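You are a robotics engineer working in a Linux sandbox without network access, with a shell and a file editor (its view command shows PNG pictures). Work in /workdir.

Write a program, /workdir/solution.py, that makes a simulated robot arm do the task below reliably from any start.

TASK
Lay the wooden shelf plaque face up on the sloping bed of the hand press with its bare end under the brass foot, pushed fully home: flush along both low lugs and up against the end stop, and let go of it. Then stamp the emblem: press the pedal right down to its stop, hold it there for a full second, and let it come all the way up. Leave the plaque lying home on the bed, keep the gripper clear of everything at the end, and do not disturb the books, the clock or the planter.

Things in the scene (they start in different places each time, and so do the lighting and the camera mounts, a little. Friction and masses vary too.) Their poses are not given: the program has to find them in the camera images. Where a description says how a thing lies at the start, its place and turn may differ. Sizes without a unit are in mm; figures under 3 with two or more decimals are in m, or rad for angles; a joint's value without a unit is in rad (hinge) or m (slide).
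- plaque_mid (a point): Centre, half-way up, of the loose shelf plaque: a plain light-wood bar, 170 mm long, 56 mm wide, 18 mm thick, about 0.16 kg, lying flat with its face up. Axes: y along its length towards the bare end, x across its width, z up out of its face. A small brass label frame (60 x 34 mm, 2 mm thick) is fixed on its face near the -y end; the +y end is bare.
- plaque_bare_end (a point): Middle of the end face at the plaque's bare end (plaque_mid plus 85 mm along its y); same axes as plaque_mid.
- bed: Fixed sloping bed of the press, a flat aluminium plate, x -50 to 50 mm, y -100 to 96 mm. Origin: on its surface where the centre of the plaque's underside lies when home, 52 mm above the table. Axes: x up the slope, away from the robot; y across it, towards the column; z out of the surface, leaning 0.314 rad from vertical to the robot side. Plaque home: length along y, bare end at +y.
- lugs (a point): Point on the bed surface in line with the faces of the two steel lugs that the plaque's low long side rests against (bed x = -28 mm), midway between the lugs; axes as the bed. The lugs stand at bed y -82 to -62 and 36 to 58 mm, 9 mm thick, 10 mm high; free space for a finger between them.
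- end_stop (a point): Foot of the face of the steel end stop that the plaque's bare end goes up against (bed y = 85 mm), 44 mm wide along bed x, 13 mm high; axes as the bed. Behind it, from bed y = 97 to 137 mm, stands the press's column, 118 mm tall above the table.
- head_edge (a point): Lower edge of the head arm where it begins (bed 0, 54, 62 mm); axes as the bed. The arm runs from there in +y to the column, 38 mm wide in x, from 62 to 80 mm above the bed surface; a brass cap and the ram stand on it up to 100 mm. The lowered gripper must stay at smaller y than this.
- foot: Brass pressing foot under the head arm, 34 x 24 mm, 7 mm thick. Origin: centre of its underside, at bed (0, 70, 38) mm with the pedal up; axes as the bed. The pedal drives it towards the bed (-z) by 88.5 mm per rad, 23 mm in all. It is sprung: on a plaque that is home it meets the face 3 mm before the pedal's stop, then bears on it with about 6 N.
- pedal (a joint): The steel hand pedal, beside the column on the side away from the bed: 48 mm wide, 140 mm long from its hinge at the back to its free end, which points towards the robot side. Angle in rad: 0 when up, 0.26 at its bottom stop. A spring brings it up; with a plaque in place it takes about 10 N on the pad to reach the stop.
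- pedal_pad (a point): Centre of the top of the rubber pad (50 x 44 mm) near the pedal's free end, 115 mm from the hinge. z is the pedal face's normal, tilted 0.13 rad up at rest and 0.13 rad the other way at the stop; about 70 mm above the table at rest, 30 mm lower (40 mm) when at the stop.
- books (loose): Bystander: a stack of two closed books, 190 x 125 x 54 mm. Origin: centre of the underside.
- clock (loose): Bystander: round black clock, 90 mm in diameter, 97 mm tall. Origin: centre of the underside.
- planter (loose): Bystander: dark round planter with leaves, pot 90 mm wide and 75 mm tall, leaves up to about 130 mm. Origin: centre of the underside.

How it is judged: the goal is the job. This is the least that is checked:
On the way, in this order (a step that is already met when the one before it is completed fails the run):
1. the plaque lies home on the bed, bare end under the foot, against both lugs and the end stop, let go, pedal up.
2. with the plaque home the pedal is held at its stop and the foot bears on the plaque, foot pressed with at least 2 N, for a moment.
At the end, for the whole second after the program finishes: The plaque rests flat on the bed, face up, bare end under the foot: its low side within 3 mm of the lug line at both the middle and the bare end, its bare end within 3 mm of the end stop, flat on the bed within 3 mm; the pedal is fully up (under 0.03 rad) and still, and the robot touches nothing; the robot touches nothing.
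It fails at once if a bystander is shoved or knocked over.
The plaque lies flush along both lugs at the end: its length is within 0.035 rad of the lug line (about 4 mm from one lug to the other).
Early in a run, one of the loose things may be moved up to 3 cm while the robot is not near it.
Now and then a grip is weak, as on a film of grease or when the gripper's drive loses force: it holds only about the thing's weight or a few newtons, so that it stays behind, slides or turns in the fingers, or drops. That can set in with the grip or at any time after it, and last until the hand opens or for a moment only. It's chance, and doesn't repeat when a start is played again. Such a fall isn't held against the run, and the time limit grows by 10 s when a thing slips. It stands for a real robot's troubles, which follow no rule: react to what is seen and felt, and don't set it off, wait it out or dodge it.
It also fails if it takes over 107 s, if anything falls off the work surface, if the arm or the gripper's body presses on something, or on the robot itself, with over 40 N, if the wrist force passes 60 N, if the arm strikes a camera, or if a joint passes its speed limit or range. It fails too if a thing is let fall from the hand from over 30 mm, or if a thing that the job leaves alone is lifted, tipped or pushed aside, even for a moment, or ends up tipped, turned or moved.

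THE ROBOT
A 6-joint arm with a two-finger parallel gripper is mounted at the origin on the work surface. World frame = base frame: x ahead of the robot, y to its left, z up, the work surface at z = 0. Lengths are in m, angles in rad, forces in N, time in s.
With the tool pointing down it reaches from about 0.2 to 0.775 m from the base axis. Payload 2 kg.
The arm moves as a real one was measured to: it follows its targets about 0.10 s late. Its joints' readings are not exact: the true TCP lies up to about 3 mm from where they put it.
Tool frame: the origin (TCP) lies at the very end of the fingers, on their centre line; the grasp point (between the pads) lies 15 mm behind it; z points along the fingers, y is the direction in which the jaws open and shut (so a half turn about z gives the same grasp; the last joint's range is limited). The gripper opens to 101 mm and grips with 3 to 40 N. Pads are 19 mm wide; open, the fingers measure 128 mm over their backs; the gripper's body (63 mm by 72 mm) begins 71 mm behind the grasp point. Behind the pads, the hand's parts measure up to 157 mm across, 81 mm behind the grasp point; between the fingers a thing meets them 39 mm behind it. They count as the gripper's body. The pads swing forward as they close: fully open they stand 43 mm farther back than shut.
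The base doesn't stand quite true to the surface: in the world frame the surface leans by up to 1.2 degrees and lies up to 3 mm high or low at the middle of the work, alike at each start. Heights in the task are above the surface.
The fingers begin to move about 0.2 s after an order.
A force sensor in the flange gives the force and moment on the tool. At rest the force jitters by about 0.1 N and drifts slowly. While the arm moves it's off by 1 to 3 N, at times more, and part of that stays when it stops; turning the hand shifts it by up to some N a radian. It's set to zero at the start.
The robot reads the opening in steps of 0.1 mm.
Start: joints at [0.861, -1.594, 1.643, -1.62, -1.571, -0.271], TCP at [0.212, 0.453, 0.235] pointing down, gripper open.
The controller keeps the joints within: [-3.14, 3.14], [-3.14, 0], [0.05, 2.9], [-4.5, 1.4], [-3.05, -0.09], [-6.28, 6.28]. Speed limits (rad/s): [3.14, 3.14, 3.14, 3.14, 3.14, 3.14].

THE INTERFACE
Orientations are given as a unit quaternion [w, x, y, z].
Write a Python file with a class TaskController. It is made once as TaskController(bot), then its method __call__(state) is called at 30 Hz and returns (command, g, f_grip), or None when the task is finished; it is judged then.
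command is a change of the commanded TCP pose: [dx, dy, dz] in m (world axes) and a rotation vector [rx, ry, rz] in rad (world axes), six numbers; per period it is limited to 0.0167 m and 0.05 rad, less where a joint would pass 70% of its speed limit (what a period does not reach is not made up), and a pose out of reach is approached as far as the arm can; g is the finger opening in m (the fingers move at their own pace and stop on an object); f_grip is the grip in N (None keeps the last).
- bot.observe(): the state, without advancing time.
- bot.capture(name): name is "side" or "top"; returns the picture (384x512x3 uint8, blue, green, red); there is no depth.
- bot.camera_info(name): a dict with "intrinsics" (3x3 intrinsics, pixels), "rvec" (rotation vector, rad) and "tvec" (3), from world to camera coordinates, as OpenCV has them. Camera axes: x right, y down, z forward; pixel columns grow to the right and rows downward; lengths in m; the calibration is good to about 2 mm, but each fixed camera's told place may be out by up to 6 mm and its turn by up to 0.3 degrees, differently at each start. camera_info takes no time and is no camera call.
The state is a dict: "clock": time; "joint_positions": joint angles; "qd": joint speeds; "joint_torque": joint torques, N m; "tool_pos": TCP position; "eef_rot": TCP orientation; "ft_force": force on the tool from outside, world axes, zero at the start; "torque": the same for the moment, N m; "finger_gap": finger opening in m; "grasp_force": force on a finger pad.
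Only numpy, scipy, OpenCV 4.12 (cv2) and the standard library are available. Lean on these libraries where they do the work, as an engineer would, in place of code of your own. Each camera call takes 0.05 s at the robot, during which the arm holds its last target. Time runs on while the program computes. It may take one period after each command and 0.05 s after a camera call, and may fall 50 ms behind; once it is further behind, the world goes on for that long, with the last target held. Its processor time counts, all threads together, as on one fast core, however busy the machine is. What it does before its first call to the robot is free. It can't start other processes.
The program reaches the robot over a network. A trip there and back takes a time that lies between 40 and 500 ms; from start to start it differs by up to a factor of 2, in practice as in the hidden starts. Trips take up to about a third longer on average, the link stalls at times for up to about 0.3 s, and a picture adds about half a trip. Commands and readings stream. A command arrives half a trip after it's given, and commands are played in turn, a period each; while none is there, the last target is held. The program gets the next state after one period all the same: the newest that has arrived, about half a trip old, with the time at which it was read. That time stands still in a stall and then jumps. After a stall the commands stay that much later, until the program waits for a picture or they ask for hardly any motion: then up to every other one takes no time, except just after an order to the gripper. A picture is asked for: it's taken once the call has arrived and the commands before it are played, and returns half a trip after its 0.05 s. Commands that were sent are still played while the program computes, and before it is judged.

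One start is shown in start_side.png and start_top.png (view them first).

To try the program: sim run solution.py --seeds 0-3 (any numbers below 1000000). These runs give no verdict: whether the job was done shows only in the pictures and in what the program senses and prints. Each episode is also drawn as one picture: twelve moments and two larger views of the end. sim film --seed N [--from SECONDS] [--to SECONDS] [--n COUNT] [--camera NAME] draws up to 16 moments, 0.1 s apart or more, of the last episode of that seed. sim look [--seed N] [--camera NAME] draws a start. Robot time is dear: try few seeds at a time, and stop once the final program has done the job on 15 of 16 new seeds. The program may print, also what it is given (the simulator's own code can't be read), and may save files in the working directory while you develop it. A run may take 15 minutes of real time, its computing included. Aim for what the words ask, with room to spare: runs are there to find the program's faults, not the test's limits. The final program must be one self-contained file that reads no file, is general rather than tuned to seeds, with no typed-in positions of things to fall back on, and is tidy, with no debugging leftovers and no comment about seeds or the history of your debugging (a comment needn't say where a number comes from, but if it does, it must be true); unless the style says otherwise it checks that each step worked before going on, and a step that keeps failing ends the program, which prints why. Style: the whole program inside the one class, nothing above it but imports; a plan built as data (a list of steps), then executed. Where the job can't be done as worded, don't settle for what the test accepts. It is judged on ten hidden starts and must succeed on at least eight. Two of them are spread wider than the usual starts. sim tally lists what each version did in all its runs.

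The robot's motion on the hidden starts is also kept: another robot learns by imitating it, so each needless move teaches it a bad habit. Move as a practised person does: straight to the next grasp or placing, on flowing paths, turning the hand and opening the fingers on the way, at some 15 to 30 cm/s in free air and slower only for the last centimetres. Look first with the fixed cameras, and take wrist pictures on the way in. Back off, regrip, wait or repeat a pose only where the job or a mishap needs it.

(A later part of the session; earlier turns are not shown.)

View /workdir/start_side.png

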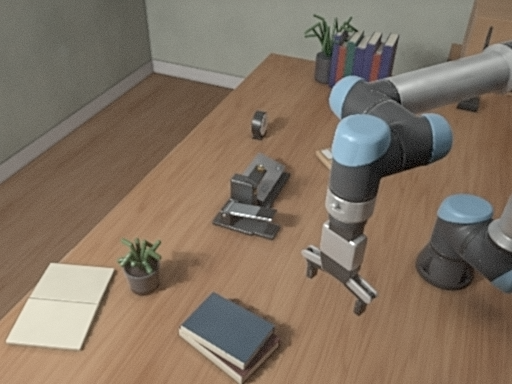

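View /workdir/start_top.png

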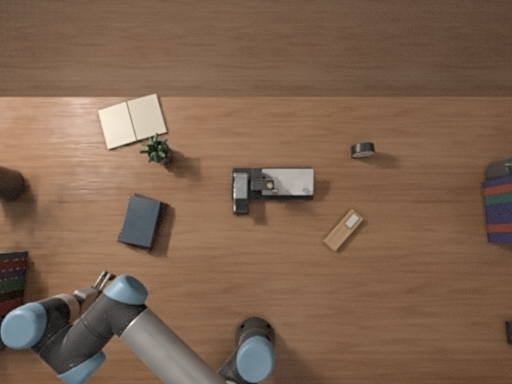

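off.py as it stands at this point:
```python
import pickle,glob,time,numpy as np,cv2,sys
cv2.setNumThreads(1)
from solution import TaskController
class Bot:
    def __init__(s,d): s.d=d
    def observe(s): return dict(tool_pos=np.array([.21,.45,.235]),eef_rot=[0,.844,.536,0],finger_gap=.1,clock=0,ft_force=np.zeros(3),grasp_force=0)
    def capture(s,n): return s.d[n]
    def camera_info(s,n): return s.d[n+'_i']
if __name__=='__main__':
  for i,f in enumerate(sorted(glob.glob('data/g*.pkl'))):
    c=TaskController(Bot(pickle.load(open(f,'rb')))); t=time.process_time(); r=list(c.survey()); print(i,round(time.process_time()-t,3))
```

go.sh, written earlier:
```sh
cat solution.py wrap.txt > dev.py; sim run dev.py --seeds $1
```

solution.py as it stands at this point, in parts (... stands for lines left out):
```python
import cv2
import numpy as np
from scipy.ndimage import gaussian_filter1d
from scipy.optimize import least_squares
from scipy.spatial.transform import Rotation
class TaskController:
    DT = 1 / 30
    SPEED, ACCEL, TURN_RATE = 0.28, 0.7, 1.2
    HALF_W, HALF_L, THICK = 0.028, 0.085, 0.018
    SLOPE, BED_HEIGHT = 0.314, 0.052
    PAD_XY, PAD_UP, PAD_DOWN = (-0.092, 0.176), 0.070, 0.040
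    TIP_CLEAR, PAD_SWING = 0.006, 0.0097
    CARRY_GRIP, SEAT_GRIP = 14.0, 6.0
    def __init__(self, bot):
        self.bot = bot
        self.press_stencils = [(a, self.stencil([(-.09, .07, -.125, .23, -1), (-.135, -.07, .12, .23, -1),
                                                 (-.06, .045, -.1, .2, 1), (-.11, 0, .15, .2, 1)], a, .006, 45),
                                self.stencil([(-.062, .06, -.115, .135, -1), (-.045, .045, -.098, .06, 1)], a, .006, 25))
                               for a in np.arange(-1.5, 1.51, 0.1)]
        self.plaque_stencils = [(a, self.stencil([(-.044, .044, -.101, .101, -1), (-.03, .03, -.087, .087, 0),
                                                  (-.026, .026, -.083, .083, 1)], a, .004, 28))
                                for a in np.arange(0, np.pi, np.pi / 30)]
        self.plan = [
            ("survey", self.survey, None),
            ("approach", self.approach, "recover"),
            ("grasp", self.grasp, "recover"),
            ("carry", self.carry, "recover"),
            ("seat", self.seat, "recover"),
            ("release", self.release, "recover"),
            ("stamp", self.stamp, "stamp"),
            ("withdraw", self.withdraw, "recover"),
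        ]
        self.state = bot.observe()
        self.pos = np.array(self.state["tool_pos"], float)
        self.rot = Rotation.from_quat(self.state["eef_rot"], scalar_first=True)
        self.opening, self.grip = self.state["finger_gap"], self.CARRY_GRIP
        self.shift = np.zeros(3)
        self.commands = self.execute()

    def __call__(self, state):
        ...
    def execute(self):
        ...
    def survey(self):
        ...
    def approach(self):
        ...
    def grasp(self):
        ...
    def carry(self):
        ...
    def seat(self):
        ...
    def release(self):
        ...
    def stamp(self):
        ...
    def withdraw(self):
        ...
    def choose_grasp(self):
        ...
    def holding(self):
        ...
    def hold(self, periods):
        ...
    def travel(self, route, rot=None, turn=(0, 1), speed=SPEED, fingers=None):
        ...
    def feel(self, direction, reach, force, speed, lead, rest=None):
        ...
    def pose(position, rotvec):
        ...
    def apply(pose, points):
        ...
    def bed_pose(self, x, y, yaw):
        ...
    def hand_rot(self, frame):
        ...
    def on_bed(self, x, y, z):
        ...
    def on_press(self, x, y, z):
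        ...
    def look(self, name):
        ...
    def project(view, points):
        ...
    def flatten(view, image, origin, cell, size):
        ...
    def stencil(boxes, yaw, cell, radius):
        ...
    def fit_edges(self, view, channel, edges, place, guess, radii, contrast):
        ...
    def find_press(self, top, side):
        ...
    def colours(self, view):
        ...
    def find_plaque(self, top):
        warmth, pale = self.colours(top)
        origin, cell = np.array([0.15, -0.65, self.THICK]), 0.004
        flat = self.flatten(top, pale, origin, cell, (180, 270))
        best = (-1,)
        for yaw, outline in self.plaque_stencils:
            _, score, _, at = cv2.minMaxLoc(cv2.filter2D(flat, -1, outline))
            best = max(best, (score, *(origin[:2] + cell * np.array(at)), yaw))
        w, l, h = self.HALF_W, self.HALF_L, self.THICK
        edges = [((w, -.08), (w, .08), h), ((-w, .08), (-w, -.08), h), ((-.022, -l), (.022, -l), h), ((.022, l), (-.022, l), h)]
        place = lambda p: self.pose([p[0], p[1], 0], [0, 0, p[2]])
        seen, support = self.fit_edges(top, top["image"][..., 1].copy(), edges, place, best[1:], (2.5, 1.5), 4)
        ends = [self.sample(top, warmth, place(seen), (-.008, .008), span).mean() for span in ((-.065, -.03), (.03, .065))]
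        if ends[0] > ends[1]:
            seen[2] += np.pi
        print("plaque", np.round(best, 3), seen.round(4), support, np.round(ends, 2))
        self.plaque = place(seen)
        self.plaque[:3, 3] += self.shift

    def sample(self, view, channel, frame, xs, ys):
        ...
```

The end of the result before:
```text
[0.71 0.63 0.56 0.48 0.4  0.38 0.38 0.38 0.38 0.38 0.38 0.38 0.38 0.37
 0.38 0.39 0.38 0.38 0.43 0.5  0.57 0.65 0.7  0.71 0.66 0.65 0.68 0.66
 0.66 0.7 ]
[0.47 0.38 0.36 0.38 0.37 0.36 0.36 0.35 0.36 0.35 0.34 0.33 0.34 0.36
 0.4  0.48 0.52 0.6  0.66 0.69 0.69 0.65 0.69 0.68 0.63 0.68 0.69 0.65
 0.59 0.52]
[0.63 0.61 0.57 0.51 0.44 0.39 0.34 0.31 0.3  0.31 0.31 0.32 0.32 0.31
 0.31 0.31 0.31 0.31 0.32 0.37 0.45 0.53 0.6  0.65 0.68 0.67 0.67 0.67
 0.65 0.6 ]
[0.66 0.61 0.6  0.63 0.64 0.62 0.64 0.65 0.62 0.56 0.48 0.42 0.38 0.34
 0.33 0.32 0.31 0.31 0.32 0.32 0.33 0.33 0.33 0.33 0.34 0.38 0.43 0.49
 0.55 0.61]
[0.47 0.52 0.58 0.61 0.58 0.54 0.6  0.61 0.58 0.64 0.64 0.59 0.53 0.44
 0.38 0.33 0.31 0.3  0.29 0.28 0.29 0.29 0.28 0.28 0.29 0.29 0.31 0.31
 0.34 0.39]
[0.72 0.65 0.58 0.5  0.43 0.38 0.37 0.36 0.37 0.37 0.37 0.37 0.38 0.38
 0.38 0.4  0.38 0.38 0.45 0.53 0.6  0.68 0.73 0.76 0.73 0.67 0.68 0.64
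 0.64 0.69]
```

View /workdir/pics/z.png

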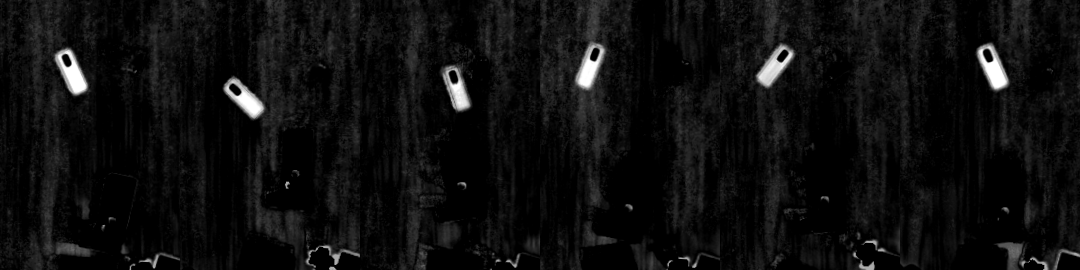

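```bash
cd /workdir; python3 - <<'E'
s=open('solution.py').read()
s=s.replace("flat = self.flatten(top, pale, origin, cell, (180, 270))","flat = cv2.morphologyEx(self.flatten(top, pale, origin, cell, (180, 270)), cv2.MORPH_CLOSE, np.ones((9, 9)))")
s=s.replace("(-.044, .044, -.101, .101, -1), (-.03, .03, -.087, .087, 0)","(-.048, .048, -.105, .105, -1), (-.033, .033, -.09, .09, 0)").replace("(-.026, .026, -.083, .083, 1)], a, .004, 28","(-.029, .029, -.086, .086, 1)], a, .004, 29")
open('solution.py','w').write(s)
E
python3 off.py | grep plaque; bash go.sh 3
```

```text
plaque [ 0.776  0.526 -0.242  0.628] [ 0.5288 -0.2391  0.6135] 20 [0.2  0.75]
plaque [ 1.039  0.434 -0.366  2.723] [ 0.4351 -0.3643  5.8556] 20 [0.82 0.23]
plaque [ 0.874  0.422 -0.194  2.513] [ 0.4206 -0.1921  5.5994] 20 [0.78 0.23]
plaque [ 1.001  0.402 -0.262  2.304] [ 0.4029 -0.2581  5.4842] 20 [0.8  0.21]
plaque [ 0.98   0.454 -0.322  2.827] [ 0.4554 -0.3189  5.9665] 20 [0.8  0.21]
plaque [ 1.045  0.402 -0.338  2.094] [ 0.4041 -0.3372  5.2578] 20 [0.72 0.28]
plaque [ 0.708  0.562 -0.294  2.723] [ 0.559  -0.2921  5.8126] 16 [0.82 0.33]
plaque [ 1.162  0.434 -0.282  0.419] [ 0.4345 -0.2812  0.4275] 20 [0.2  0.89]
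plaque [ 0.817  0.43  -0.342  2.618] [ 0.4308 -0.3388  5.7262] 20 [0.76 0.27]
plaque [ 0.864  0.41  -0.354  2.723] [ 0.4085 -0.3528  5.8705] 20 [0.88 0.27]
plaque [ 0.719  0.574 -0.226  0.942] [ 0.5766 -0.2241  0.9352] 20 [0.23 0.97]
plaque [ 0.963  0.41  -0.398  0.524] [ 0.4084 -0.3932  0.5632] 20 [0.32 0.95]
plaque [ 0.939  0.534 -0.298  2.827] [ 0.5374 -0.2957  5.9585] 20 [0.81 0.22]
plaque [ 1.11   0.474 -0.15   2.199] [ 0.4731 -0.1509  5.3726] 20 [0.88 0.29]
plaque [ 0.891  0.35  -0.39   0.419] [ 0.3508 -0.3872  0.3668] 20 [0.21 0.89]
plaque [ 1.087  0.518 -0.274  2.932] [ 0.5202 -0.2743  6.0764] 20 [0.81 0.22]
plaque [ 0.896  0.37  -0.39   0.628] [ 0.3704 -0.3879  0.6569] 20 [0.22 0.87]
plaque [ 1.009  0.49  -0.338  0.   ] [ 0.4897 -0.3392  0.0706] 20 [0.27 0.95]
plaque [ 0.876  0.502 -0.282  0.105] [ 0.504  -0.2787  0.1274] 20 [0.24 0.84]
plaque [ 0.856  0.406 -0.33   0.   ] [ 0.4095 -0.3305  0.0337] 20 [0.26 0.93]
plaque [ 1.018  0.49  -0.33   0.942] [ 0.4889 -0.3303  0.9431] 20 [0.23 0.93]
plaque [ 0.781  0.458 -0.206  2.618] [ 0.4608 -0.2018  5.7447] 20 [0.89 0.27]
plaque [ 1.125  0.542 -0.342  2.723] [ 0.5417 -0.3428  5.8305] 20 [0.89 0.26]
plaque [ 1.181  0.514 -0.258  0.733] [ 0.5136 -0.2562  0.7458] 20 [0.23 0.83]
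plaque [ 0.979  0.346 -0.25   2.513] [ 0.3455 -0.2464  5.64  ] 20 [0.86 0.23]
plaque [ 0.716  0.426 -0.314  0.314] [ 0.4261 -0.314   0.3359] 20 [0.34 0.88]
plaque [ 0.792  0.394 -0.258  2.409] [ 0.3924 -0.2574  5.521 ] 20 [0.84 0.23]
plaque [ 1.055  0.518 -0.382  2.723] [ 0.5183 -0.3831  5.8719] 17 [0.72 0.2 ]
seed 3: ran (36.49 s, 0.36 s of it while the program computed)
  peaks (forces smoothed over 0.04 s; joint_speed as a share of its limit): {'wrist_N': 20.07, 'joint_speed': 0.36}
  printed:
    runs/r000.pkl
    press [ 0.6154 -0.0312  0.0415] 23 [ 0.6 -1.5 15.3] 13
    plaque [ 1.001  0.402 -0.262  2.304] [ 0.4029 -0.2581  5.4842] 20 [0.8  0.21]
    survey 0.0 None
    plaque [ 0.979  0.422 -0.266  2.304] [ 0.4239 -0.2662  5.4823] 16 [0.8  0.22]
    approach 4.5083 None
    grasp 7.4333 None
    carry 9.5333 None
    bed [ 11.1 -25.    2.1]
    lugs [  0.5 -25.    2.4]
    end stop [0.7 3.  2.3]
    seat 21.7083 None
    release 24.0667 None
    stop [0.51677197 0.14047435 0.04017119] [0.51652168 0.14034226 0.03918089]
    stamp 32.7667 None
    withdraw 33.725 None
seed 3 drawn, picture: /workdir/pics/film_31_3.png
1 run
```

View /workdir/pics/film_31_3.png

```bash
cd /workdir; cat > lg.py <<'E'
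import pickle,sys,numpy as np,cv2
np.set_printoptions(suppress=True,linewidth=200,precision=2,threshold=100000)
def load(n): return pickle.load(open('runs/r%03d.pkl'%n,'rb'))
if __name__=='__main__':
    r=load(int(sys.argv[1])); B=r['bed']; k=int(sys.argv[2])
    for i,l in enumerate(r['log']):
        if l[0] in sys.argv[3:] and i%k==0:
            a=np.array(l[1:]); R=B[:3,:3] if l[0] not in('stamp','withdraw','grasp') else np.eye(3); o=B[:3,3] if l[0] not in('stamp','withdraw','grasp') else 0
            print('%-8s %6.2f'%l[:2],'c',*['%7.2f'%x for x in (a[1:4]-o)@R*1e3],'m',*['%7.2f'%x for x in (a[4:7]-o)@R*1e3],'F',*['%5.1f'%x for x in a[7:10]@R],'gap %.1f %.1f'%(a[10]*1e3,a[11]))
E
python3 lg.py 0 3 grasp carry bed lugs "end stop" stamp
python3 - <<'E'
from lg import *
r=load(0); ims=[i[2] for i in r['ims'][2:6]]
cv2.imwrite('pics/z.png',np.vstack([np.hstack([cv2.resize(i[60:330,120:440],None,fx=2.4,fy=2.4,interpolation=cv2.INTER_CUBIC) for i in ims[k:k+2]]) for k in (0,2)]))
E
```

View /workdir/pics/z.png

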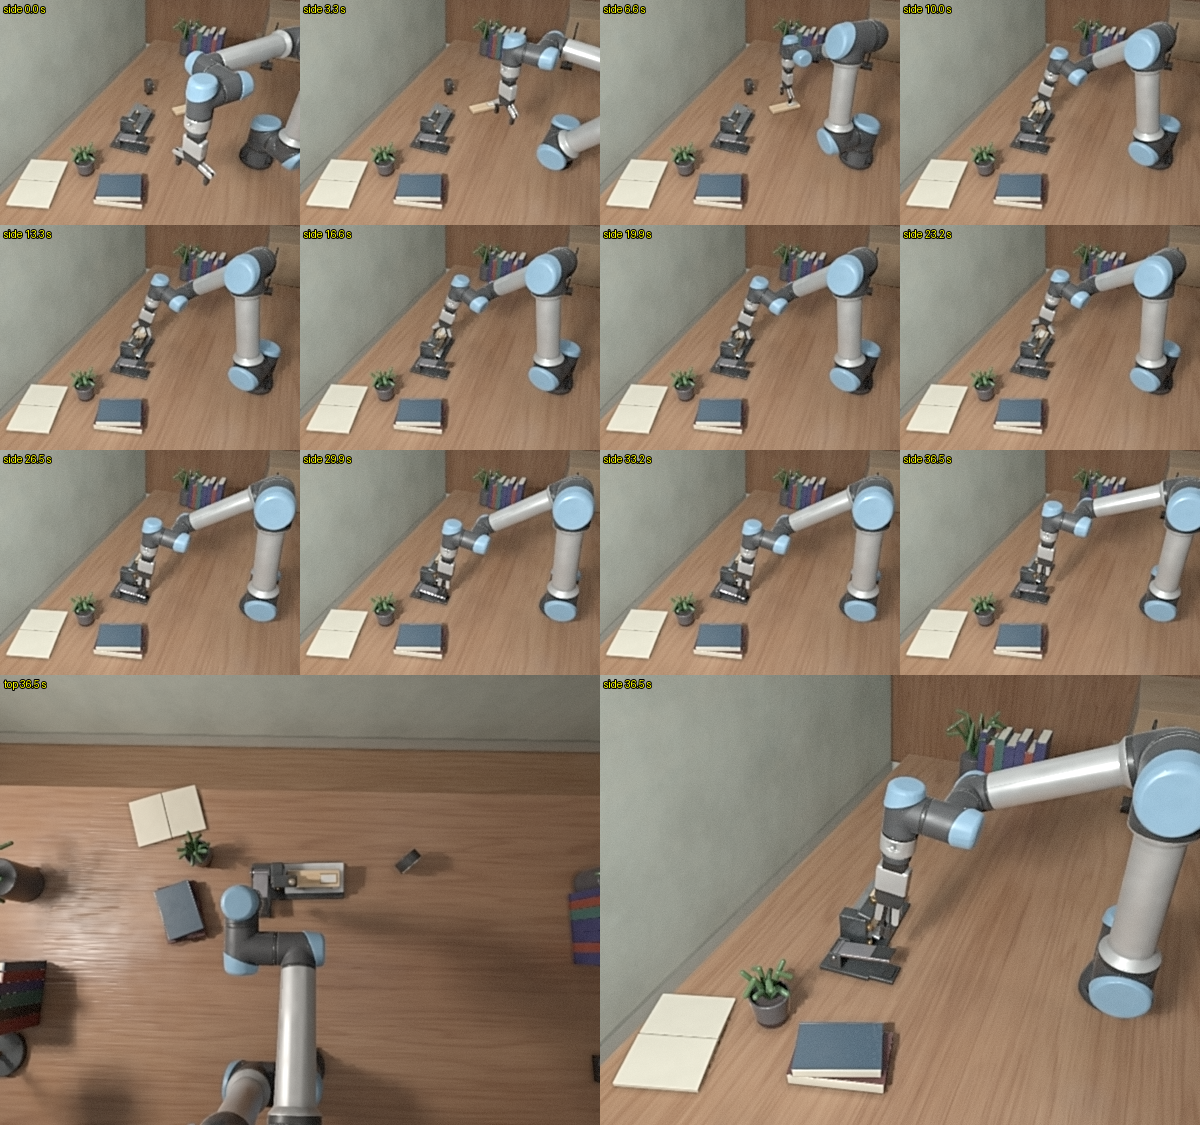

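```text
grasp      4.51 c  294.62 -272.91  119.97 m  289.12 -227.12  133.99 F   0.2  -0.3  -1.1 gap 82.0 0.0
grasp      5.34 c  299.43 -272.68  119.65 m  294.20 -272.96  120.00 F   0.3  -0.4  -0.9 gap 82.0 0.0
grasp      5.44 c  311.08 -272.13  118.87 m  294.20 -272.95  120.01 F   0.4  -0.4  -0.6 gap 82.0 0.0
grasp      5.54 c  329.71 -271.24  117.62 m  294.21 -272.94  120.01 F   0.5  -0.6  -0.7 gap 82.0 0.0
grasp      5.64 c  354.83 -270.04  115.72 m  294.21 -272.95  120.01 F   0.4  -0.6  -0.9 gap 82.0 0.0
grasp      5.72 c  381.88 -268.75  109.95 m  294.71 -272.90  119.96 F   0.1  -0.8   0.1 gap 82.0 0.0
grasp      5.83 c  405.04 -267.64   95.36 m  299.25 -272.75  119.70 F  -0.6  -0.9  -0.6 gap 82.0 0.0
grasp      5.93 c  418.95 -266.98   72.94 m  309.98 -272.32  119.06 F  -0.6   0.0   0.2 gap 82.0 0.0
grasp      6.04 c  423.63 -266.76   50.26 m  329.37 -271.50  117.83 F  -1.2  -1.6   0.6 gap 82.0 0.0
grasp      6.14 c  424.21 -266.73   31.15 m  353.73 -270.47  115.82 F  -0.3  -1.9   0.2 gap 82.0 0.0
grasp      6.24 c  424.22 -266.73   16.21 m  380.21 -269.35  109.84 F  -0.7  -0.1   1.2 gap 82.0 0.0
grasp      6.33 c  424.22 -266.73    5.47 m  401.54 -268.37   97.20 F   0.4  -0.3  -0.5 gap 82.0 0.0
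grasp      6.44 c  424.22 -266.73   -1.07 m  417.35 -267.32   74.09 F   1.3  -0.5  -0.7 gap 82.0 0.0
grasp      6.54 c  424.22 -266.73   -3.52 m  422.89 -266.83   51.69 F   0.3  -0.8  -1.0 gap 82.0 0.0
grasp      6.63 c  424.22 -266.73   -3.70 m  424.01 -266.70   33.90 F   1.1   0.5  -0.5 gap 82.0 0.0
grasp      6.73 c  424.22 -266.73   -3.70 m  424.12 -266.67   18.41 F   0.5  -0.3  -0.4 gap 82.0 0.0
grasp      6.84 c  424.22 -266.73   -3.70 m  424.11 -266.62    6.35 F  -0.1  -0.3  -1.5 gap 82.0 0.0
grasp      6.94 c  424.22 -266.73   -3.70 m  424.11 -266.62   -0.41 F   0.0  -0.7  -0.7 gap 82.0 0.0
grasp      7.03 c  424.22 -266.73   -3.70 m  424.13 -266.67   -3.05 F   0.2  -1.2  -0.5 gap 82.0 0.0
grasp      7.12 c  424.22 -266.73   -3.70 m  424.20 -266.69   -3.65 F   0.2  -1.1  -0.4 gap 82.0 0.0
grasp      7.24 c  424.22 -266.73   -3.70 m  424.22 -266.73   -3.70 F   0.6  -1.2  -0.5 gap 77.0 0.0
grasp      7.32 c  424.22 -266.73   -3.70 m  424.22 -266.76   -3.69 F   0.3  -1.0  -0.5 gap 67.5 0.0
carry      7.43 c -208.30 -226.90    9.67 m -208.35 -226.99    9.25 F   0.8  -0.2   3.0 gap 55.5 14.0
carry      7.54 c -206.66 -226.90   14.70 m -208.35 -226.99    9.26 F   0.7  -0.6   2.8 gap 55.5 14.0
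carry      7.63 c -202.92 -226.90   26.24 m -208.33 -226.97    9.25 F   0.9  -0.6   2.5 gap 55.5 13.9
carry      7.72 c -197.00 -226.90   44.47 m -208.33 -227.00    9.27 F   0.5  -0.7   2.7 gap 55.5 13.9
carry      7.83 c -189.10 -226.90   68.79 m -208.33 -226.99    9.27 F   0.6  -0.6   2.7 gap 55.5 13.9
carry      7.94 c -179.65 -226.20   94.95 m -208.37 -226.81    9.79 F  -0.5  -0.9  -1.8 gap 55.5 15.1
carry      8.04 c -163.46 -218.99  114.50 m -207.04 -226.64   14.25 F  -0.6  -0.7  -2.4 gap 55.5 15.1
carry      8.13 c -141.72 -203.64  116.93 m -203.96 -226.64   23.76 F  -1.1  -1.8  -2.7 gap 55.5 15.1
carry      8.23 c -120.48 -186.59  110.62 m -198.51 -226.72   40.45 F  -1.1  -0.3  -2.0 gap 55.5 15.1
carry      8.34 c  -99.38 -169.51  103.77 m -190.22 -226.89   65.38 F  -0.4  -1.6  -1.5 gap 55.5 15.1
carry      8.44 c  -78.28 -152.43   96.92 m -180.43 -226.17   90.90 F  -0.4  -1.8  -1.0 gap 55.5 15.1
carry      8.53 c  -57.18 -135.34   90.07 m -166.38 -220.81  109.55 F  -0.9  -2.6   0.1 gap 55.5 15.1
carry      8.64 c  -36.09 -118.26   83.20 m -144.16 -206.16  115.95 F  -0.6  -0.1  -0.3 gap 55.5 15.1
carry      8.73 c  -15.60 -100.92   75.38 m -124.94 -190.69  111.85 F  -0.9   0.2  -2.3 gap 55.5 15.1
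carry      8.82 c    1.69  -83.02   63.66 m -105.79 -174.93  105.67 F  -2.0   0.0  -1.5 gap 55.5 15.1
carry      8.93 c   11.60  -66.90   47.79 m  -82.93 -156.37   98.32 F   0.1  -1.1  -1.5 gap 55.5 15.1
carry      9.04 c   13.32  -55.07   30.92 m  -60.09 -137.89   90.88 F  -0.6   1.4  -1.9 gap 55.5 15.1
carry      9.12 c   11.98  -46.12   16.92 m  -44.28 -125.07   85.74 F   0.2  -0.5  -1.9 gap 55.5 15.1
carry      9.24 c   11.22  -37.08    8.50 m  -18.45 -103.51   76.19 F  -1.1   0.1  -0.4 gap 55.5 15.1
carry      9.33 c   11.02  -29.69    4.81 m   -2.17  -87.28   66.08 F  -1.4  -1.2  -0.3 gap 55.5 15.1
carry      9.44 c   11.00  -25.77    3.53 m    9.72  -69.56   49.79 F  -1.2   0.4  -0.3 gap 55.5 15.1
bed        9.53 c   11.00  -25.00    3.30 m   12.61  -57.92   34.56 F  -0.7   0.0  -0.1 gap 55.5 15.1
bed        9.62 c   11.00  -25.00    3.30 m   12.05  -48.86   21.01 F  -1.2   0.1  -1.0 gap 55.5 15.1
bed        9.74 c   11.00  -25.00    3.30 m   10.97  -38.32    9.68 F  -0.8  -0.4  -1.2 gap 55.5 15.1
bed        9.84 c   11.00  -25.00    2.80 m   10.80  -30.82    5.31 F  -1.4   0.1  -1.4 gap 55.5 15.1
bed        9.93 c   11.00  -25.00    1.30 m   10.77  -26.65    3.69 F  -1.4  -0.0  -0.3 gap 55.5 15.1
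bed       10.03 c   11.00  -25.00    0.23 m   10.83  -25.11    3.23 F  -1.2   0.6  -1.2 gap 55.7 9.9
bed       10.14 c   11.00  -25.00    0.15 m   10.84  -24.94    3.15 F  -1.3   0.2  -0.8 gap 55.7 9.9
bed       10.23 c   11.00  -25.00    0.15 m   10.85  -24.95    3.17 F  -1.2  -0.0  -1.0 gap 55.7 9.9
bed       10.33 c   11.00  -25.00   -0.17 m   10.92  -25.01    2.83 F  -1.3   0.0  -0.9 gap 55.7 9.9
bed       10.43 c   11.00  -25.00   -1.44 m   10.89  -24.99    1.53 F  -2.1   0.4  -1.1 gap 55.7 9.9
bed       10.54 c   11.00  -25.00   -2.72 m   10.81  -24.95    0.28 F  -1.2   0.4  -0.6 gap 55.7 9.9
bed       10.64 c   11.00  -25.00   -2.96 m   10.83  -24.95    0.04 F  -1.6   0.3  -0.9 gap 55.7 9.9
bed       10.73 c   11.00  -25.00   -2.97 m   10.85  -24.99    0.03 F  -1.3   0.3  -1.1 gap 55.7 9.9
bed       10.83 c   11.00  -25.00   -3.22 m   10.88  -24.98   -0.22 F  -1.6   0.6  -0.6 gap 55.7 9.9
bed       10.93 c   11.00  -25.00   -4.25 m   10.89  -24.98   -1.25 F  -1.1   0.4  -0.3 gap 55.7 9.9
bed       11.03 c   11.00  -25.00   -4.25 m   11.31  -25.13   -1.94 F  -4.9   1.2  13.9 gap 55.8 6.7
bed       11.14 c   11.00  -25.00   -4.25 m   11.41  -25.16   -2.26 F  -4.8   1.0  13.4 gap 55.8 6.5
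bed       11.23 c   11.00  -25.00   -4.25 m   11.43  -25.19   -2.29 F  -5.5   1.0  14.8 gap 55.8 6.6
bed       11.33 c   11.00  -25.00   -4.25 m   11.46  -25.21   -2.54 F  -5.0   1.1  13.6 gap 55.8 6.5
bed       11.43 c   11.00  -25.00   -4.25 m   11.44  -25.24   -3.25 F  -5.0   0.7  13.3 gap 55.8 6.7
bed       11.54 c   11.00  -25.00   -2.77 m   11.46  -25.26   -3.55 F  -5.6   0.8  14.6 gap 55.8 6.6
bed       11.64 c   11.00  -25.00   -1.38 m   11.43  -25.24   -3.57 F  -5.8   1.0  14.4 gap 55.8 6.6
bed       11.72 c   11.00  -25.00   -1.32 m   11.46  -25.26   -3.54 F  -5.7   1.1  14.4 gap 55.8 6.6
bed       11.83 c   11.00  -25.00   -1.32 m   11.45  -25.24   -3.54 F  -5.8   0.8  14.4 gap 55.8 6.6
bed       11.93 c   11.00  -25.00   -1.32 m   11.48  -25.26   -3.48 F  -3.9   0.4  10.5 gap 55.8 6.3
bed       12.03 c   11.00  -25.00   -1.32 m   10.92  -25.05   -3.05 F  -1.7   0.3  -1.5 gap 55.8 6.9
lugs      12.14 c   10.00  -25.00   -1.32 m   10.93  -24.98   -1.70 F  -1.1   0.4  -1.2 gap 55.8 6.9
lugs      12.24 c    8.50  -25.00   -1.32 m   10.92  -25.00   -1.44 F  -1.2   0.2  -1.3 gap 55.8 6.9
lugs      12.34 c    7.88  -25.00   -1.32 m   10.88  -24.94   -1.43 F  -1.3   0.1  -1.4 gap 55.8 6.9
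lugs      12.44 c    7.85  -25.00   -1.32 m   10.87  -24.96   -1.43 F  -1.1   0.2  -1.3 gap 55.8 6.9
lugs      12.54 c    7.85  -25.00   -1.32 m   10.86  -24.99   -1.42 F  -1.0   0.4  -1.4 gap 55.8 6.9
lugs      12.63 c    7.10  -25.00   -1.32 m   10.10  -24.96   -1.44 F  -0.9   0.1  -1.6 gap 55.8 6.9
lugs      12.74 c    5.60  -25.00   -1.32 m    8.56  -24.99   -1.44 F  -1.4   0.2  -1.3 gap 55.8 6.9
lugs      12.82 c    4.89  -25.00   -1.32 m    7.89  -24.95   -1.43 F  -1.3   0.2  -0.9 gap 55.8 6.9
lugs      12.94 c    4.73  -25.00   -1.32 m    7.74  -24.98   -1.42 F  -1.1   0.4  -1.0 gap 55.8 6.9
lugs      13.03 c    4.69  -25.00   -1.32 m    7.69  -24.98   -1.43 F  -1.1   0.4  -1.1 gap 55.8 6.9
lugs      13.13 c    4.09  -25.00   -1.32 m    7.09  -24.98   -1.43 F  -1.1   0.1  -0.8 gap 55.8 6.9
lugs      13.22 c    3.02  -25.00   -1.32 m    6.02  -24.97   -1.43 F  -1.1   0.0  -1.0 gap 55.8 6.9
lugs      13.34 c    1.84  -25.00   -1.32 m    4.84  -24.95   -1.45 F  -1.3   0.3  -1.1 gap 55.8 6.9
lugs      13.44 c    1.61  -25.00   -1.32 m    4.61  -24.98   -1.43 F  -0.9   0.4  -1.5 gap 55.8 6.9
lugs      13.53 c    1.51  -25.00   -1.32 m    4.51  -24.98   -1.45 F  -1.1   0.3  -1.6 gap 55.8 6.9
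lugs      13.62 c    1.11  -25.00   -1.32 m    4.11  -24.98   -1.45 F  -0.8   0.1  -1.6 gap 55.8 6.9
lugs      13.74 c   -0.05  -25.00   -1.32 m    2.95  -24.99   -1.43 F  -1.2  -0.0  -1.0 gap 55.8 6.9
lugs      13.83 c   -1.03  -25.00   -1.32 m    1.97  -24.99   -1.45 F  -0.8   0.3  -0.9 gap 55.8 6.9
lugs      13.94 c   -1.47  -25.00   -1.32 m    1.53  -24.99   -1.45 F  -1.1   0.4  -1.0 gap 55.8 6.9
lugs      14.03 c   -1.56  -25.00   -1.32 m    1.44  -25.00   -1.41 F  -1.1   0.3  -0.9 gap 55.8 6.9
lugs      14.14 c   -2.05  -25.00   -1.32 m    0.95  -24.98   -1.43 F  -1.3   0.4  -0.9 gap 55.8 6.9
lugs      14.23 c   -2.45  -25.00   -1.32 m    0.47  -25.00   -1.27 F   3.1   0.3  -1.7 gap 55.8 7.0
lugs      14.33 c   -2.45  -25.00   -1.32 m    0.19  -25.13   -0.94 F   7.9  -0.1  -3.4 gap 55.8 7.7
lugs      14.44 c   -2.45  -25.00   -1.32 m    0.07  -25.14   -0.74 F   9.8  -0.4  -3.6 gap 55.8 8.1
lugs      14.54 c   -2.45  -25.00   -1.32 m    0.03  -25.16   -0.65 F  10.4  -0.3  -3.3 gap 55.8 8.3
lugs      14.64 c   -2.45  -25.00   -1.32 m   -0.09  -25.17   -0.49 F  12.1  -0.3  -2.5 gap 55.8 8.8
lugs      14.74 c   -2.21  -25.00   -1.32 m   -0.16  -25.18   -0.31 F  13.2   0.3  -2.2 gap 55.8 9.2
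lugs      14.82 c   -0.10  -25.00   -1.32 m   -0.13  -25.19   -0.25 F  13.6   0.3  -2.4 gap 55.8 9.3
lugs      14.94 c    0.77  -25.00   -1.32 m   -0.15  -25.18   -0.27 F  13.4   0.1  -2.4 gap 55.8 9.3
lugs      15.03 c    0.77  -25.00   -1.32 m   -0.17  -25.18   -0.26 F  13.4   0.1  -2.5 gap 55.8 9.3
lugs      15.14 c    0.77  -25.00   -1.32 m   -0.17  -25.19   -0.27 F  13.4   0.1  -2.4 gap 55.8 9.3
lugs      15.22 c    0.77  -25.00   -1.32 m   -0.08  -25.08   -0.31 F  11.1   0.4  -0.7 gap 55.8 9.1
lugs      15.32 c    0.77  -25.00   -1.32 m    0.25  -25.08   -0.78 F   1.7   0.2  -0.3 gap 55.8 8.7
end stop  15.44 c    0.77  -23.50   -1.32 m    0.50  -24.97   -1.38 F  -1.3  -0.4  -1.4 gap 55.8 8.8
end stop  15.54 c    0.77  -22.00   -1.32 m    0.61  -24.94   -1.44 F  -1.0  -0.2  -1.5 gap 55.8 8.8
end stop  15.64 c    0.77  -21.96   -1.32 m    0.63  -24.98   -1.44 F  -0.9   0.1  -1.4 gap 55.8 8.8
end stop  15.73 c    0.77  -21.96   -1.32 m    0.61  -24.96   -1.45 F  -0.9  -0.1  -1.5 gap 55.8 8.8
end stop  15.84 c    0.77  -21.83   -1.32 m    0.64  -24.83   -1.42 F  -0.9  -0.3  -1.5 gap 55.8 8.8
end stop  15.94 c    0.77  -20.66   -1.32 m    0.64  -23.66   -1.44 F  -1.0  -0.2  -1.2 gap 55.8 8.8
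end stop  16.03 c    0.77  -19.41   -1.32 m    0.63  -22.41   -1.43 F  -1.6  -0.1  -1.5 gap 55.8 8.8
end stop  16.13 c    0.77  -18.98   -1.32 m    0.64  -21.98   -1.42 F  -1.3  -0.3  -1.4 gap 55.8 8.8
end stop  16.23 c    0.77  -18.92   -1.32 m    0.62  -21.92   -1.45 F  -1.2  -0.3  -1.3 gap 55.8 8.8
end stop  16.33 c    0.77  -18.82   -1.32 m    0.61  -21.82   -1.45 F  -1.2  -0.4  -1.3 gap 55.8 8.8
end stop  16.43 c    0.77  -17.87   -1.32 m    0.63  -20.86   -1.44 F  -1.6  -0.1  -0.8 gap 55.8 8.8
end stop  16.52 c    0.77  -16.83   -1.32 m    0.63  -19.83   -1.44 F  -1.6  -0.0  -1.1 gap 55.8 8.8
end stop  16.64 c    0.77  -16.02   -1.32 m    0.65  -19.02   -1.42 F  -1.7   0.4  -1.0 gap 55.8 8.8
end stop  16.73 c    0.77  -15.88   -1.32 m    0.63  -18.88   -1.45 F  -1.8  -0.0  -1.5 gap 55.8 8.8
end stop  16.84 c    0.77  -15.78   -1.32 m    0.62  -18.78   -1.44 F  -1.5   0.2  -1.5 gap 55.8 8.8
end stop  16.94 c    0.77  -15.02   -1.32 m    0.64  -18.02   -1.43 F  -1.8   0.7  -0.9 gap 55.8 8.8
end stop  17.02 c    0.77  -14.08   -1.32 m    0.62  -17.08   -1.45 F  -1.0  -0.0  -1.2 gap 55.8 8.8
end stop  17.14 c    0.77  -13.12   -1.32 m    0.63  -16.12   -1.43 F  -1.0   0.5  -1.4 gap 55.8 8.8
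end stop  17.24 c    0.77  -12.90   -1.32 m    0.61  -15.90   -1.45 F  -0.8   0.2  -1.0 gap 55.8 8.8
end stop  17.32 c    0.77  -12.83   -1.32 m    0.65  -15.84   -1.41 F  -0.7   0.3  -1.2 gap 55.8 8.8
end stop  17.43 c    0.77  -12.16   -1.32 m    0.63  -15.16   -1.44 F  -1.3   0.2  -1.0 gap 55.8 8.8
end stop  17.54 c    0.77  -11.13   -1.32 m    0.61  -14.13   -1.45 F  -1.3   0.0  -1.4 gap 55.8 8.8
end stop  17.63 c    0.77  -10.30   -1.32 m    0.62  -13.30   -1.44 F  -0.8  -0.2  -1.2 gap 55.8 8.8
end stop  17.74 c    0.77   -9.95   -1.32 m    0.63  -12.95   -1.44 F  -1.1   0.4  -1.1 gap 55.8 8.8
end stop  17.83 c    0.77   -9.78   -1.32 m    0.61  -12.78   -1.46 F  -1.0   0.1  -1.0 gap 55.8 8.8
end stop  17.94 c    0.77   -9.19   -1.32 m    0.64  -12.19   -1.43 F  -0.9   0.2  -1.1 gap 55.8 8.8
end stop  18.04 c    0.77   -8.26   -1.32 m    0.61  -11.26   -1.44 F  -1.3  -0.5  -1.0 gap 55.8 8.8
end stop  18.13 c    0.77   -7.44   -1.32 m    0.62  -10.44   -1.44 F  -0.9  -0.6  -0.9 gap 55.8 8.8
end stop  18.23 c    0.77   -7.01   -1.32 m    0.62  -10.01   -1.43 F  -0.7  -0.5  -1.0 gap 55.8 8.8
end stop  18.33 c    0.77   -6.77   -1.32 m    0.62   -9.77   -1.44 F  -0.5  -0.3  -0.9 gap 55.8 8.8
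end stop  18.44 c    0.77   -6.23   -1.32 m    0.63   -9.23   -1.44 F  -1.0  -0.4  -1.1 gap 55.8 8.8
end stop  18.52 c    0.77   -5.61   -1.32 m    0.60   -8.61   -1.46 F  -0.5  -0.9  -1.1 gap 55.8 8.8
end stop  18.64 c    0.77   -4.55   -1.32 m    0.65   -7.55   -1.41 F  -0.9   0.0  -1.4 gap 55.8 8.8
end stop  18.73 c    0.77   -4.07   -1.32 m    0.65   -7.07   -1.40 F  -1.0   0.3  -1.3 gap 55.8 8.8
end stop  18.83 c    0.77   -3.77   -1.32 m    0.63   -6.77   -1.43 F  -0.8   0.1  -1.5 gap 55.8 8.8
end stop  18.94 c    0.77   -3.30   -1.32 m    0.62   -6.30   -1.44 F  -0.8   0.0  -1.0 gap 55.8 8.8
end stop  19.03 c    0.77   -2.68   -1.32 m    0.63   -5.68   -1.43 F  -1.1  -0.3  -0.9 gap 55.8 8.8
end stop  19.13 c    0.77   -1.74   -1.32 m    0.63   -4.74   -1.44 F  -1.3   0.2  -1.2 gap 55.8 8.8
end stop  19.24 c    0.77   -1.11   -1.32 m    0.61   -4.11   -1.44 F  -1.3  -0.2  -0.8 gap 55.8 8.8
end stop  19.34 c    0.77   -0.74   -1.32 m    0.63   -3.74   -1.44 F  -1.2  -0.3  -0.7 gap 55.8 8.8
end stop  19.42 c    0.77   -0.48   -1.32 m    0.64   -3.48   -1.43 F  -1.2  -0.6  -0.7 gap 55.8 8.8
end stop  19.54 c    0.77    0.28   -1.32 m    0.61   -2.72   -1.45 F  -1.0  -0.4  -1.2 gap 55.8 8.8
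end stop  19.63 c    0.77    1.09   -1.32 m    0.62   -1.91   -1.45 F  -1.0  -0.3  -1.2 gap 55.8 8.8
end stop  19.74 c    0.77    1.83   -1.32 m    0.62   -1.17   -1.43 F  -0.8   0.0  -0.9 gap 55.8 8.8
end stop  19.84 c    0.77    2.20   -1.32 m    0.61   -0.80   -1.44 F  -0.8   0.1  -1.0 gap 55.8 8.8
end stop  19.92 c    0.77    2.47   -1.32 m    0.61   -0.53   -1.45 F  -1.0   0.1  -0.8 gap 55.8 8.8
end stop  20.04 c    0.77    3.23   -1.32 m    0.63    0.23   -1.42 F  -1.3   0.1  -0.9 gap 55.8 8.8
end stop  20.14 c    0.77    4.02   -1.32 m    0.60    1.02   -1.45 F  -1.5   0.0  -1.4 gap 55.8 8.8
end stop  20.23 c    0.77    4.63   -1.32 m    0.62    1.63   -1.44 F  -1.6  -0.0  -0.8 gap 55.8 8.8
end stop  20.34 c    0.77    5.17   -1.32 m    0.60    2.17   -1.46 F  -1.8  -0.1  -0.9 gap 55.8 8.8
end stop  20.43 c    0.77    5.48   -1.32 m    0.61    2.48   -1.44 F  -1.7  -0.1  -1.0 gap 55.8 8.8
end stop  20.53 c    0.77    5.95   -1.32 m    0.66    2.95   -1.39 F  -1.5  -2.3  -1.1 gap 55.8 8.8
end stop  20.64 c    0.77    5.95   -1.32 m    0.66    3.09   -1.32 F  -1.8  -6.6  -0.8 gap 55.8 8.8
end stop  20.74 c    0.77    5.95   -1.32 m    0.69    3.22   -1.24 F  -2.5 -10.4  -0.4 gap 55.8 8.8
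end stop  20.83 c    0.77    5.95   -1.32 m    0.70    3.28   -1.17 F  -2.6 -12.6  -0.6 gap 55.8 8.8
end stop  20.93 c    0.77    5.95   -1.32 m    0.69    3.37   -1.15 F  -2.4 -14.6  -0.3 gap 55.8 8.8
end stop  21.04 c    0.77    5.95   -1.32 m    0.71    3.42   -1.11 F  -2.6 -16.2  -0.5 gap 55.8 8.9
end stop  21.13 c    0.77    4.39   -1.32 m    0.72    3.44   -1.10 F  -2.5 -16.5  -0.4 gap 55.8 8.9
end stop  21.24 c    0.77    2.79   -1.32 m    0.72    3.43   -1.09 F  -2.5 -16.2  -0.2 gap 55.8 8.9
end stop  21.34 c    0.77    2.71   -1.32 m    0.72    3.45   -1.08 F  -2.5 -16.4  -0.6 gap 55.8 8.9
end stop  21.43 c    0.77    2.71   -1.32 m    0.71    3.48   -1.10 F  -2.4 -16.1  -0.5 gap 55.8 8.9
end stop  21.54 c    0.77    2.71   -1.32 m    0.67    3.37   -1.13 F  -2.7 -15.4  -0.5 gap 55.8 8.9
end stop  21.63 c    0.77    2.71   -1.32 m    0.70    3.07   -1.19 F  -2.0  -7.0  -0.7 gap 55.8 8.8
stamp     25.39 c  516.52  140.34   82.77 m  516.53  140.34   85.01 F  -0.8   0.2  -0.1 gap -0.0 0.0
stamp     25.49 c  516.52  140.34   77.14 m  516.53  140.33   85.00 F  -0.7   0.2  -0.2 gap -0.0 0.0
stamp     25.59 c  516.52  140.34   71.14 m  516.55  140.32   85.03 F  -0.9   0.2  -0.0 gap -0.0 0.0
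stamp     25.70 c  516.52  140.34   65.14 m  516.57  140.33   85.03 F  -0.8   0.1  -0.1 gap -0.0 0.0
stamp     25.79 c  516.52  140.34   59.14 m  516.58  140.32   84.92 F  -0.7   0.3   0.4 gap -0.0 0.0
stamp     25.89 c  516.52  140.34   53.15 m  516.66  140.34   82.94 F  -0.9   0.4   0.7 gap -0.0 0.0
stamp     25.99 c  516.52  140.34   47.99 m  516.61  140.33   77.92 F  -1.1   0.5  -1.1 gap -0.0 0.0
stamp     26.10 c  516.52  140.34   46.09 m  516.55  140.33   71.47 F  -1.3   1.3   0.3 gap 0.0 0.4
stamp     26.19 c  516.52  140.34   46.00 m  516.50  140.35   66.00 F  -2.2   0.2   1.2 gap 0.0 0.7
stamp     26.30 c  516.52  140.34   46.00 m  516.46  140.36   59.48 F  -2.3   0.4   1.6 gap 0.0 1.0
stamp     26.39 c  516.52  140.34   46.00 m  516.38  140.38   53.99 F  -2.7  -0.3   1.9 gap 0.0 1.2
stamp     26.49 c  516.52  140.34   46.00 m  516.26  140.40   48.85 F  -3.8   0.5   1.9 gap 0.0 1.4
stamp     26.59 c  516.52  140.34   45.73 m  516.29  140.39   46.44 F  -3.0   0.4   2.5 gap 0.0 1.4
stamp     26.69 c  516.52  140.34   45.33 m  516.33  140.41   46.01 F  -3.2   0.7   2.5 gap 0.0 1.4
stamp     26.79 c  516.52  140.34   44.99 m  516.35  140.42   45.99 F  -3.7   0.2   2.4 gap 0.0 1.4
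stamp     26.89 c  516.52  140.34   44.97 m  516.35  140.41   45.99 F  -3.4   0.5   2.5 gap 0.0 1.4
stamp     27.00 c  516.52  140.34   44.97 m  516.34  140.42   45.98 F  -3.5   0.3   2.6 gap 0.0 1.4
stamp     27.10 c  516.52  140.34   44.71 m  516.34  140.42   45.71 F  -3.6   0.5   2.5 gap 0.0 1.4
stamp     27.20 c  516.52  140.34   44.41 m  516.34  140.40   45.33 F  -3.8   0.2   2.2 gap 0.0 1.5
stamp     27.30 c  516.52  140.34   44.04 m  516.36  140.41   45.04 F  -3.9   0.2   2.2 gap 0.0 1.5
stamp     27.40 c  516.52  140.34   43.98 m  516.35  140.40   44.98 F  -3.6   0.3   2.3 gap 0.0 1.5
stamp     27.49 c  516.52  140.34   43.94 m  516.36  140.43   44.98 F  -3.7   0.4   2.4 gap 0.0 1.5
stamp     27.60 c  516.52  140.34   43.81 m  516.38  140.42   44.81 F  -4.4   0.1   3.9 gap 0.0 2.4
stamp     27.70 c  516.52  140.34   43.54 m  516.39  140.44   44.54 F  -4.7  -0.2   4.4 gap 0.0 2.6
stamp     27.80 c  516.52  140.34   43.22 m  516.40  140.43   44.22 F  -4.9   0.1   4.7 gap 0.0 2.7
stamp     27.89 c  516.52  140.34   43.11 m  516.40  140.45   44.12 F  -4.9  -0.1   4.7 gap 0.0 2.7
stamp     28.00 c  516.52  140.34   43.03 m  516.37  140.42   44.03 F  -4.8  -0.2   4.8 gap 0.0 2.8
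stamp     28.09 c  516.52  140.34   42.98 m  516.41  140.47   43.98 F  -5.1  -0.1   5.0 gap 0.1 2.8
stamp     28.19 c  516.52  140.34   42.76 m  516.43  140.45   43.76 F  -4.9  -0.2   5.2 gap 0.1 2.9
stamp     28.27 c  516.52  140.34   42.49 m  516.42  140.46   43.49 F  -5.1  -0.1   5.3 gap 0.1 3.0
stamp     28.40 c  516.52  140.34   42.29 m  516.43  140.45   43.29 F  -4.8   0.0   5.4 gap 0.1 3.1
stamp     28.50 c  516.52  140.34   42.22 m  516.43  140.45   43.23 F  -4.8   0.2   5.4 gap 0.1 3.1
stamp     28.59 c  516.52  140.34   42.15 m  516.43  140.44   43.15 F  -5.0   0.3   5.5 gap 0.1 3.1
stamp     28.69 c  516.52  140.34   41.94 m  516.42  140.45   42.94 F  -5.1   0.4   5.9 gap 0.1 3.2
stamp     28.79 c  516.52  140.34   41.72 m  516.46  140.45   42.72 F  -5.1   0.4   6.0 gap 0.1 3.3
stamp     28.89 c  516.52  140.34   41.50 m  516.44  140.44   42.50 F  -4.9   0.6   6.0 gap 0.1 3.4
stamp     29.00 c  516.52  140.34   41.44 m  516.46  140.45   42.44 F  -4.9   0.6   6.0 gap 0.1 3.4
stamp     29.09 c  516.52  140.34   41.37 m  516.45  140.46   42.37 F  -5.0   0.3   6.3 gap 0.1 3.4
stamp     29.20 c  516.52  140.34   41.17 m  516.46  140.44   42.17 F  -5.2   0.6   6.1 gap 0.1 3.5
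stamp     29.30 c  516.52  140.34   41.00 m  516.49  140.46   42.00 F  -5.3   0.6   6.7 gap 0.1 3.6
stamp     29.40 c  516.52  140.34   40.80 m  516.50  140.45   41.80 F  -5.3   0.8   7.1 gap 0.1 3.8
stamp     29.49 c  516.52  140.34   40.72 m  516.52  140.45   41.72 F  -5.4   0.8   7.1 gap 0.1 3.8
stamp     29.59 c  516.52  140.34   40.65 m  516.51  140.46   41.65 F  -5.2   0.7   7.2 gap 0.1 3.9
stamp     29.70 c  516.52  140.34   40.53 m  516.55  140.46   41.53 F  -5.1   0.6   7.2 gap 0.1 4.0
stamp     29.79 c  516.52  140.34   40.34 m  516.53  140.45   41.34 F  -5.4   0.8   7.5 gap 0.1 4.1
stamp     29.90 c  516.52  140.34   40.14 m  516.53  140.48   41.14 F  -5.3   0.7   7.9 gap 0.1 4.2
stamp     30.00 c  516.52  140.34   40.06 m  516.56  140.44   41.06 F  -5.3   0.5   8.2 gap 0.1 4.2
stamp     30.09 c  516.52  140.34   40.04 m  516.61  140.46   41.04 F  -5.1   0.6   8.5 gap 0.0 4.2
stamp     30.19 c  516.52  140.34   39.93 m  516.61  140.49   40.93 F  -5.1   0.7   8.6 gap 0.0 4.3
stamp     30.28 c  516.52  140.34   39.76 m  516.62  140.44   40.76 F  -5.2   0.6   8.8 gap 0.0 4.4
stamp     30.40 c  516.52  140.34   39.60 m  516.65  140.46   40.60 F  -5.5   0.6   9.4 gap 0.0 4.8
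stamp     30.49 c  516.52  140.34   39.54 m  516.66  140.48   40.54 F  -5.9   0.5   9.9 gap 0.0 5.2
stamp     30.59 c  516.52  140.34   39.49 m  516.66  140.46   40.49 F  -6.3   0.3  10.3 gap 0.0 5.4
stamp     30.69 c  516.52  140.34   39.47 m  516.69  140.46   40.47 F  -6.6   0.6  11.2 gap 0.0 5.9
stamp     30.80 c  516.52  140.34   39.37 m  516.70  140.45   40.37 F  -7.4   0.7  12.6 gap 0.0 6.7
stamp     30.89 c  516.52  140.34   39.28 m  516.73  140.47   40.28 F  -8.0   0.4  14.0 gap 0.0 7.3
stamp     31.00 c  516.52  140.34   39.22 m  516.73  140.47   40.22 F  -8.5   0.4  14.7 gap 0.0 7.8
stamp     31.09 c  516.52  140.34   39.19 m  516.74  140.46   40.20 F  -8.8   0.4  15.0 gap 0.0 7.9
stamp     31.20 c  516.52  140.34   39.18 m  516.76  140.47   40.20 F  -8.8   0.5  15.4 gap 0.0 8.1
stamp     31.29 c  516.52  140.34   39.18 m  516.77  140.46   40.17 F  -9.3   0.5  16.1 gap 0.0 8.4
stamp     31.40 c  516.52  140.34   39.18 m  516.76  140.46   40.07 F  -9.9   0.4  17.1 gap 0.1 9.0
stamp     31.50 c  516.52  140.34   39.18 m  516.77  140.48   40.05 F -10.1   0.4  17.5 gap 0.1 9.2
stamp     31.60 c  516.52  140.34   39.18 m  516.78  140.46   40.05 F -10.3   0.3  17.7 gap 0.1 9.3
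stamp     31.70 c  516.52  140.34   39.18 m  516.78  140.48   40.02 F -10.4   0.3  17.6 gap 0.1 9.3
stamp     31.79 c  516.52  140.34   39.18 m  516.77  140.46   40.02 F -10.5   0.4  17.6 gap 0.1 9.3
stamp     31.89 c  516.52  140.34   39.18 m  516.78  140.48   40.05 F -10.3   0.2  17.6 gap 0.1 9.3
stamp     32.00 c  516.52  140.34   39.18 m  516.77  140.48   40.02 F -10.3   0.2  17.7 gap 0.1 9.3
stamp     32.09 c  516.52  140.34   39.18 m  516.77  140.46   40.01 F -10.4   0.0  17.6 gap 0.1 9.3
stamp     32.19 c  516.52  140.34   39.18 m  516.76  140.46   40.01 F -10.4   0.4  17.9 gap 0.1 9.3
stamp     32.28 c  516.52  140.34   39.18 m  516.77  140.48   40.02 F -10.4   0.4  17.6 gap 0.1 9.3
stamp     32.39 c  516.52  140.34   39.18 m  516.77  140.47   40.02 F -10.5   0.2  17.6 gap 0.1 9.3
stamp     32.49 c  516.52  140.34   39.18 m  516.75  140.47   40.00 F -10.2   0.3  17.7 gap 0.1 9.3
stamp     32.59 c  516.52  140.34   39.18 m  516.76  140.46   40.02 F -10.5   0.2  17.6 gap 0.1 9.3
stamp     32.69 c  516.52  140.34   39.18 m  516.79  140.46   40.04 F -10.3   0.2  17.6 gap 0.1 9.3
```

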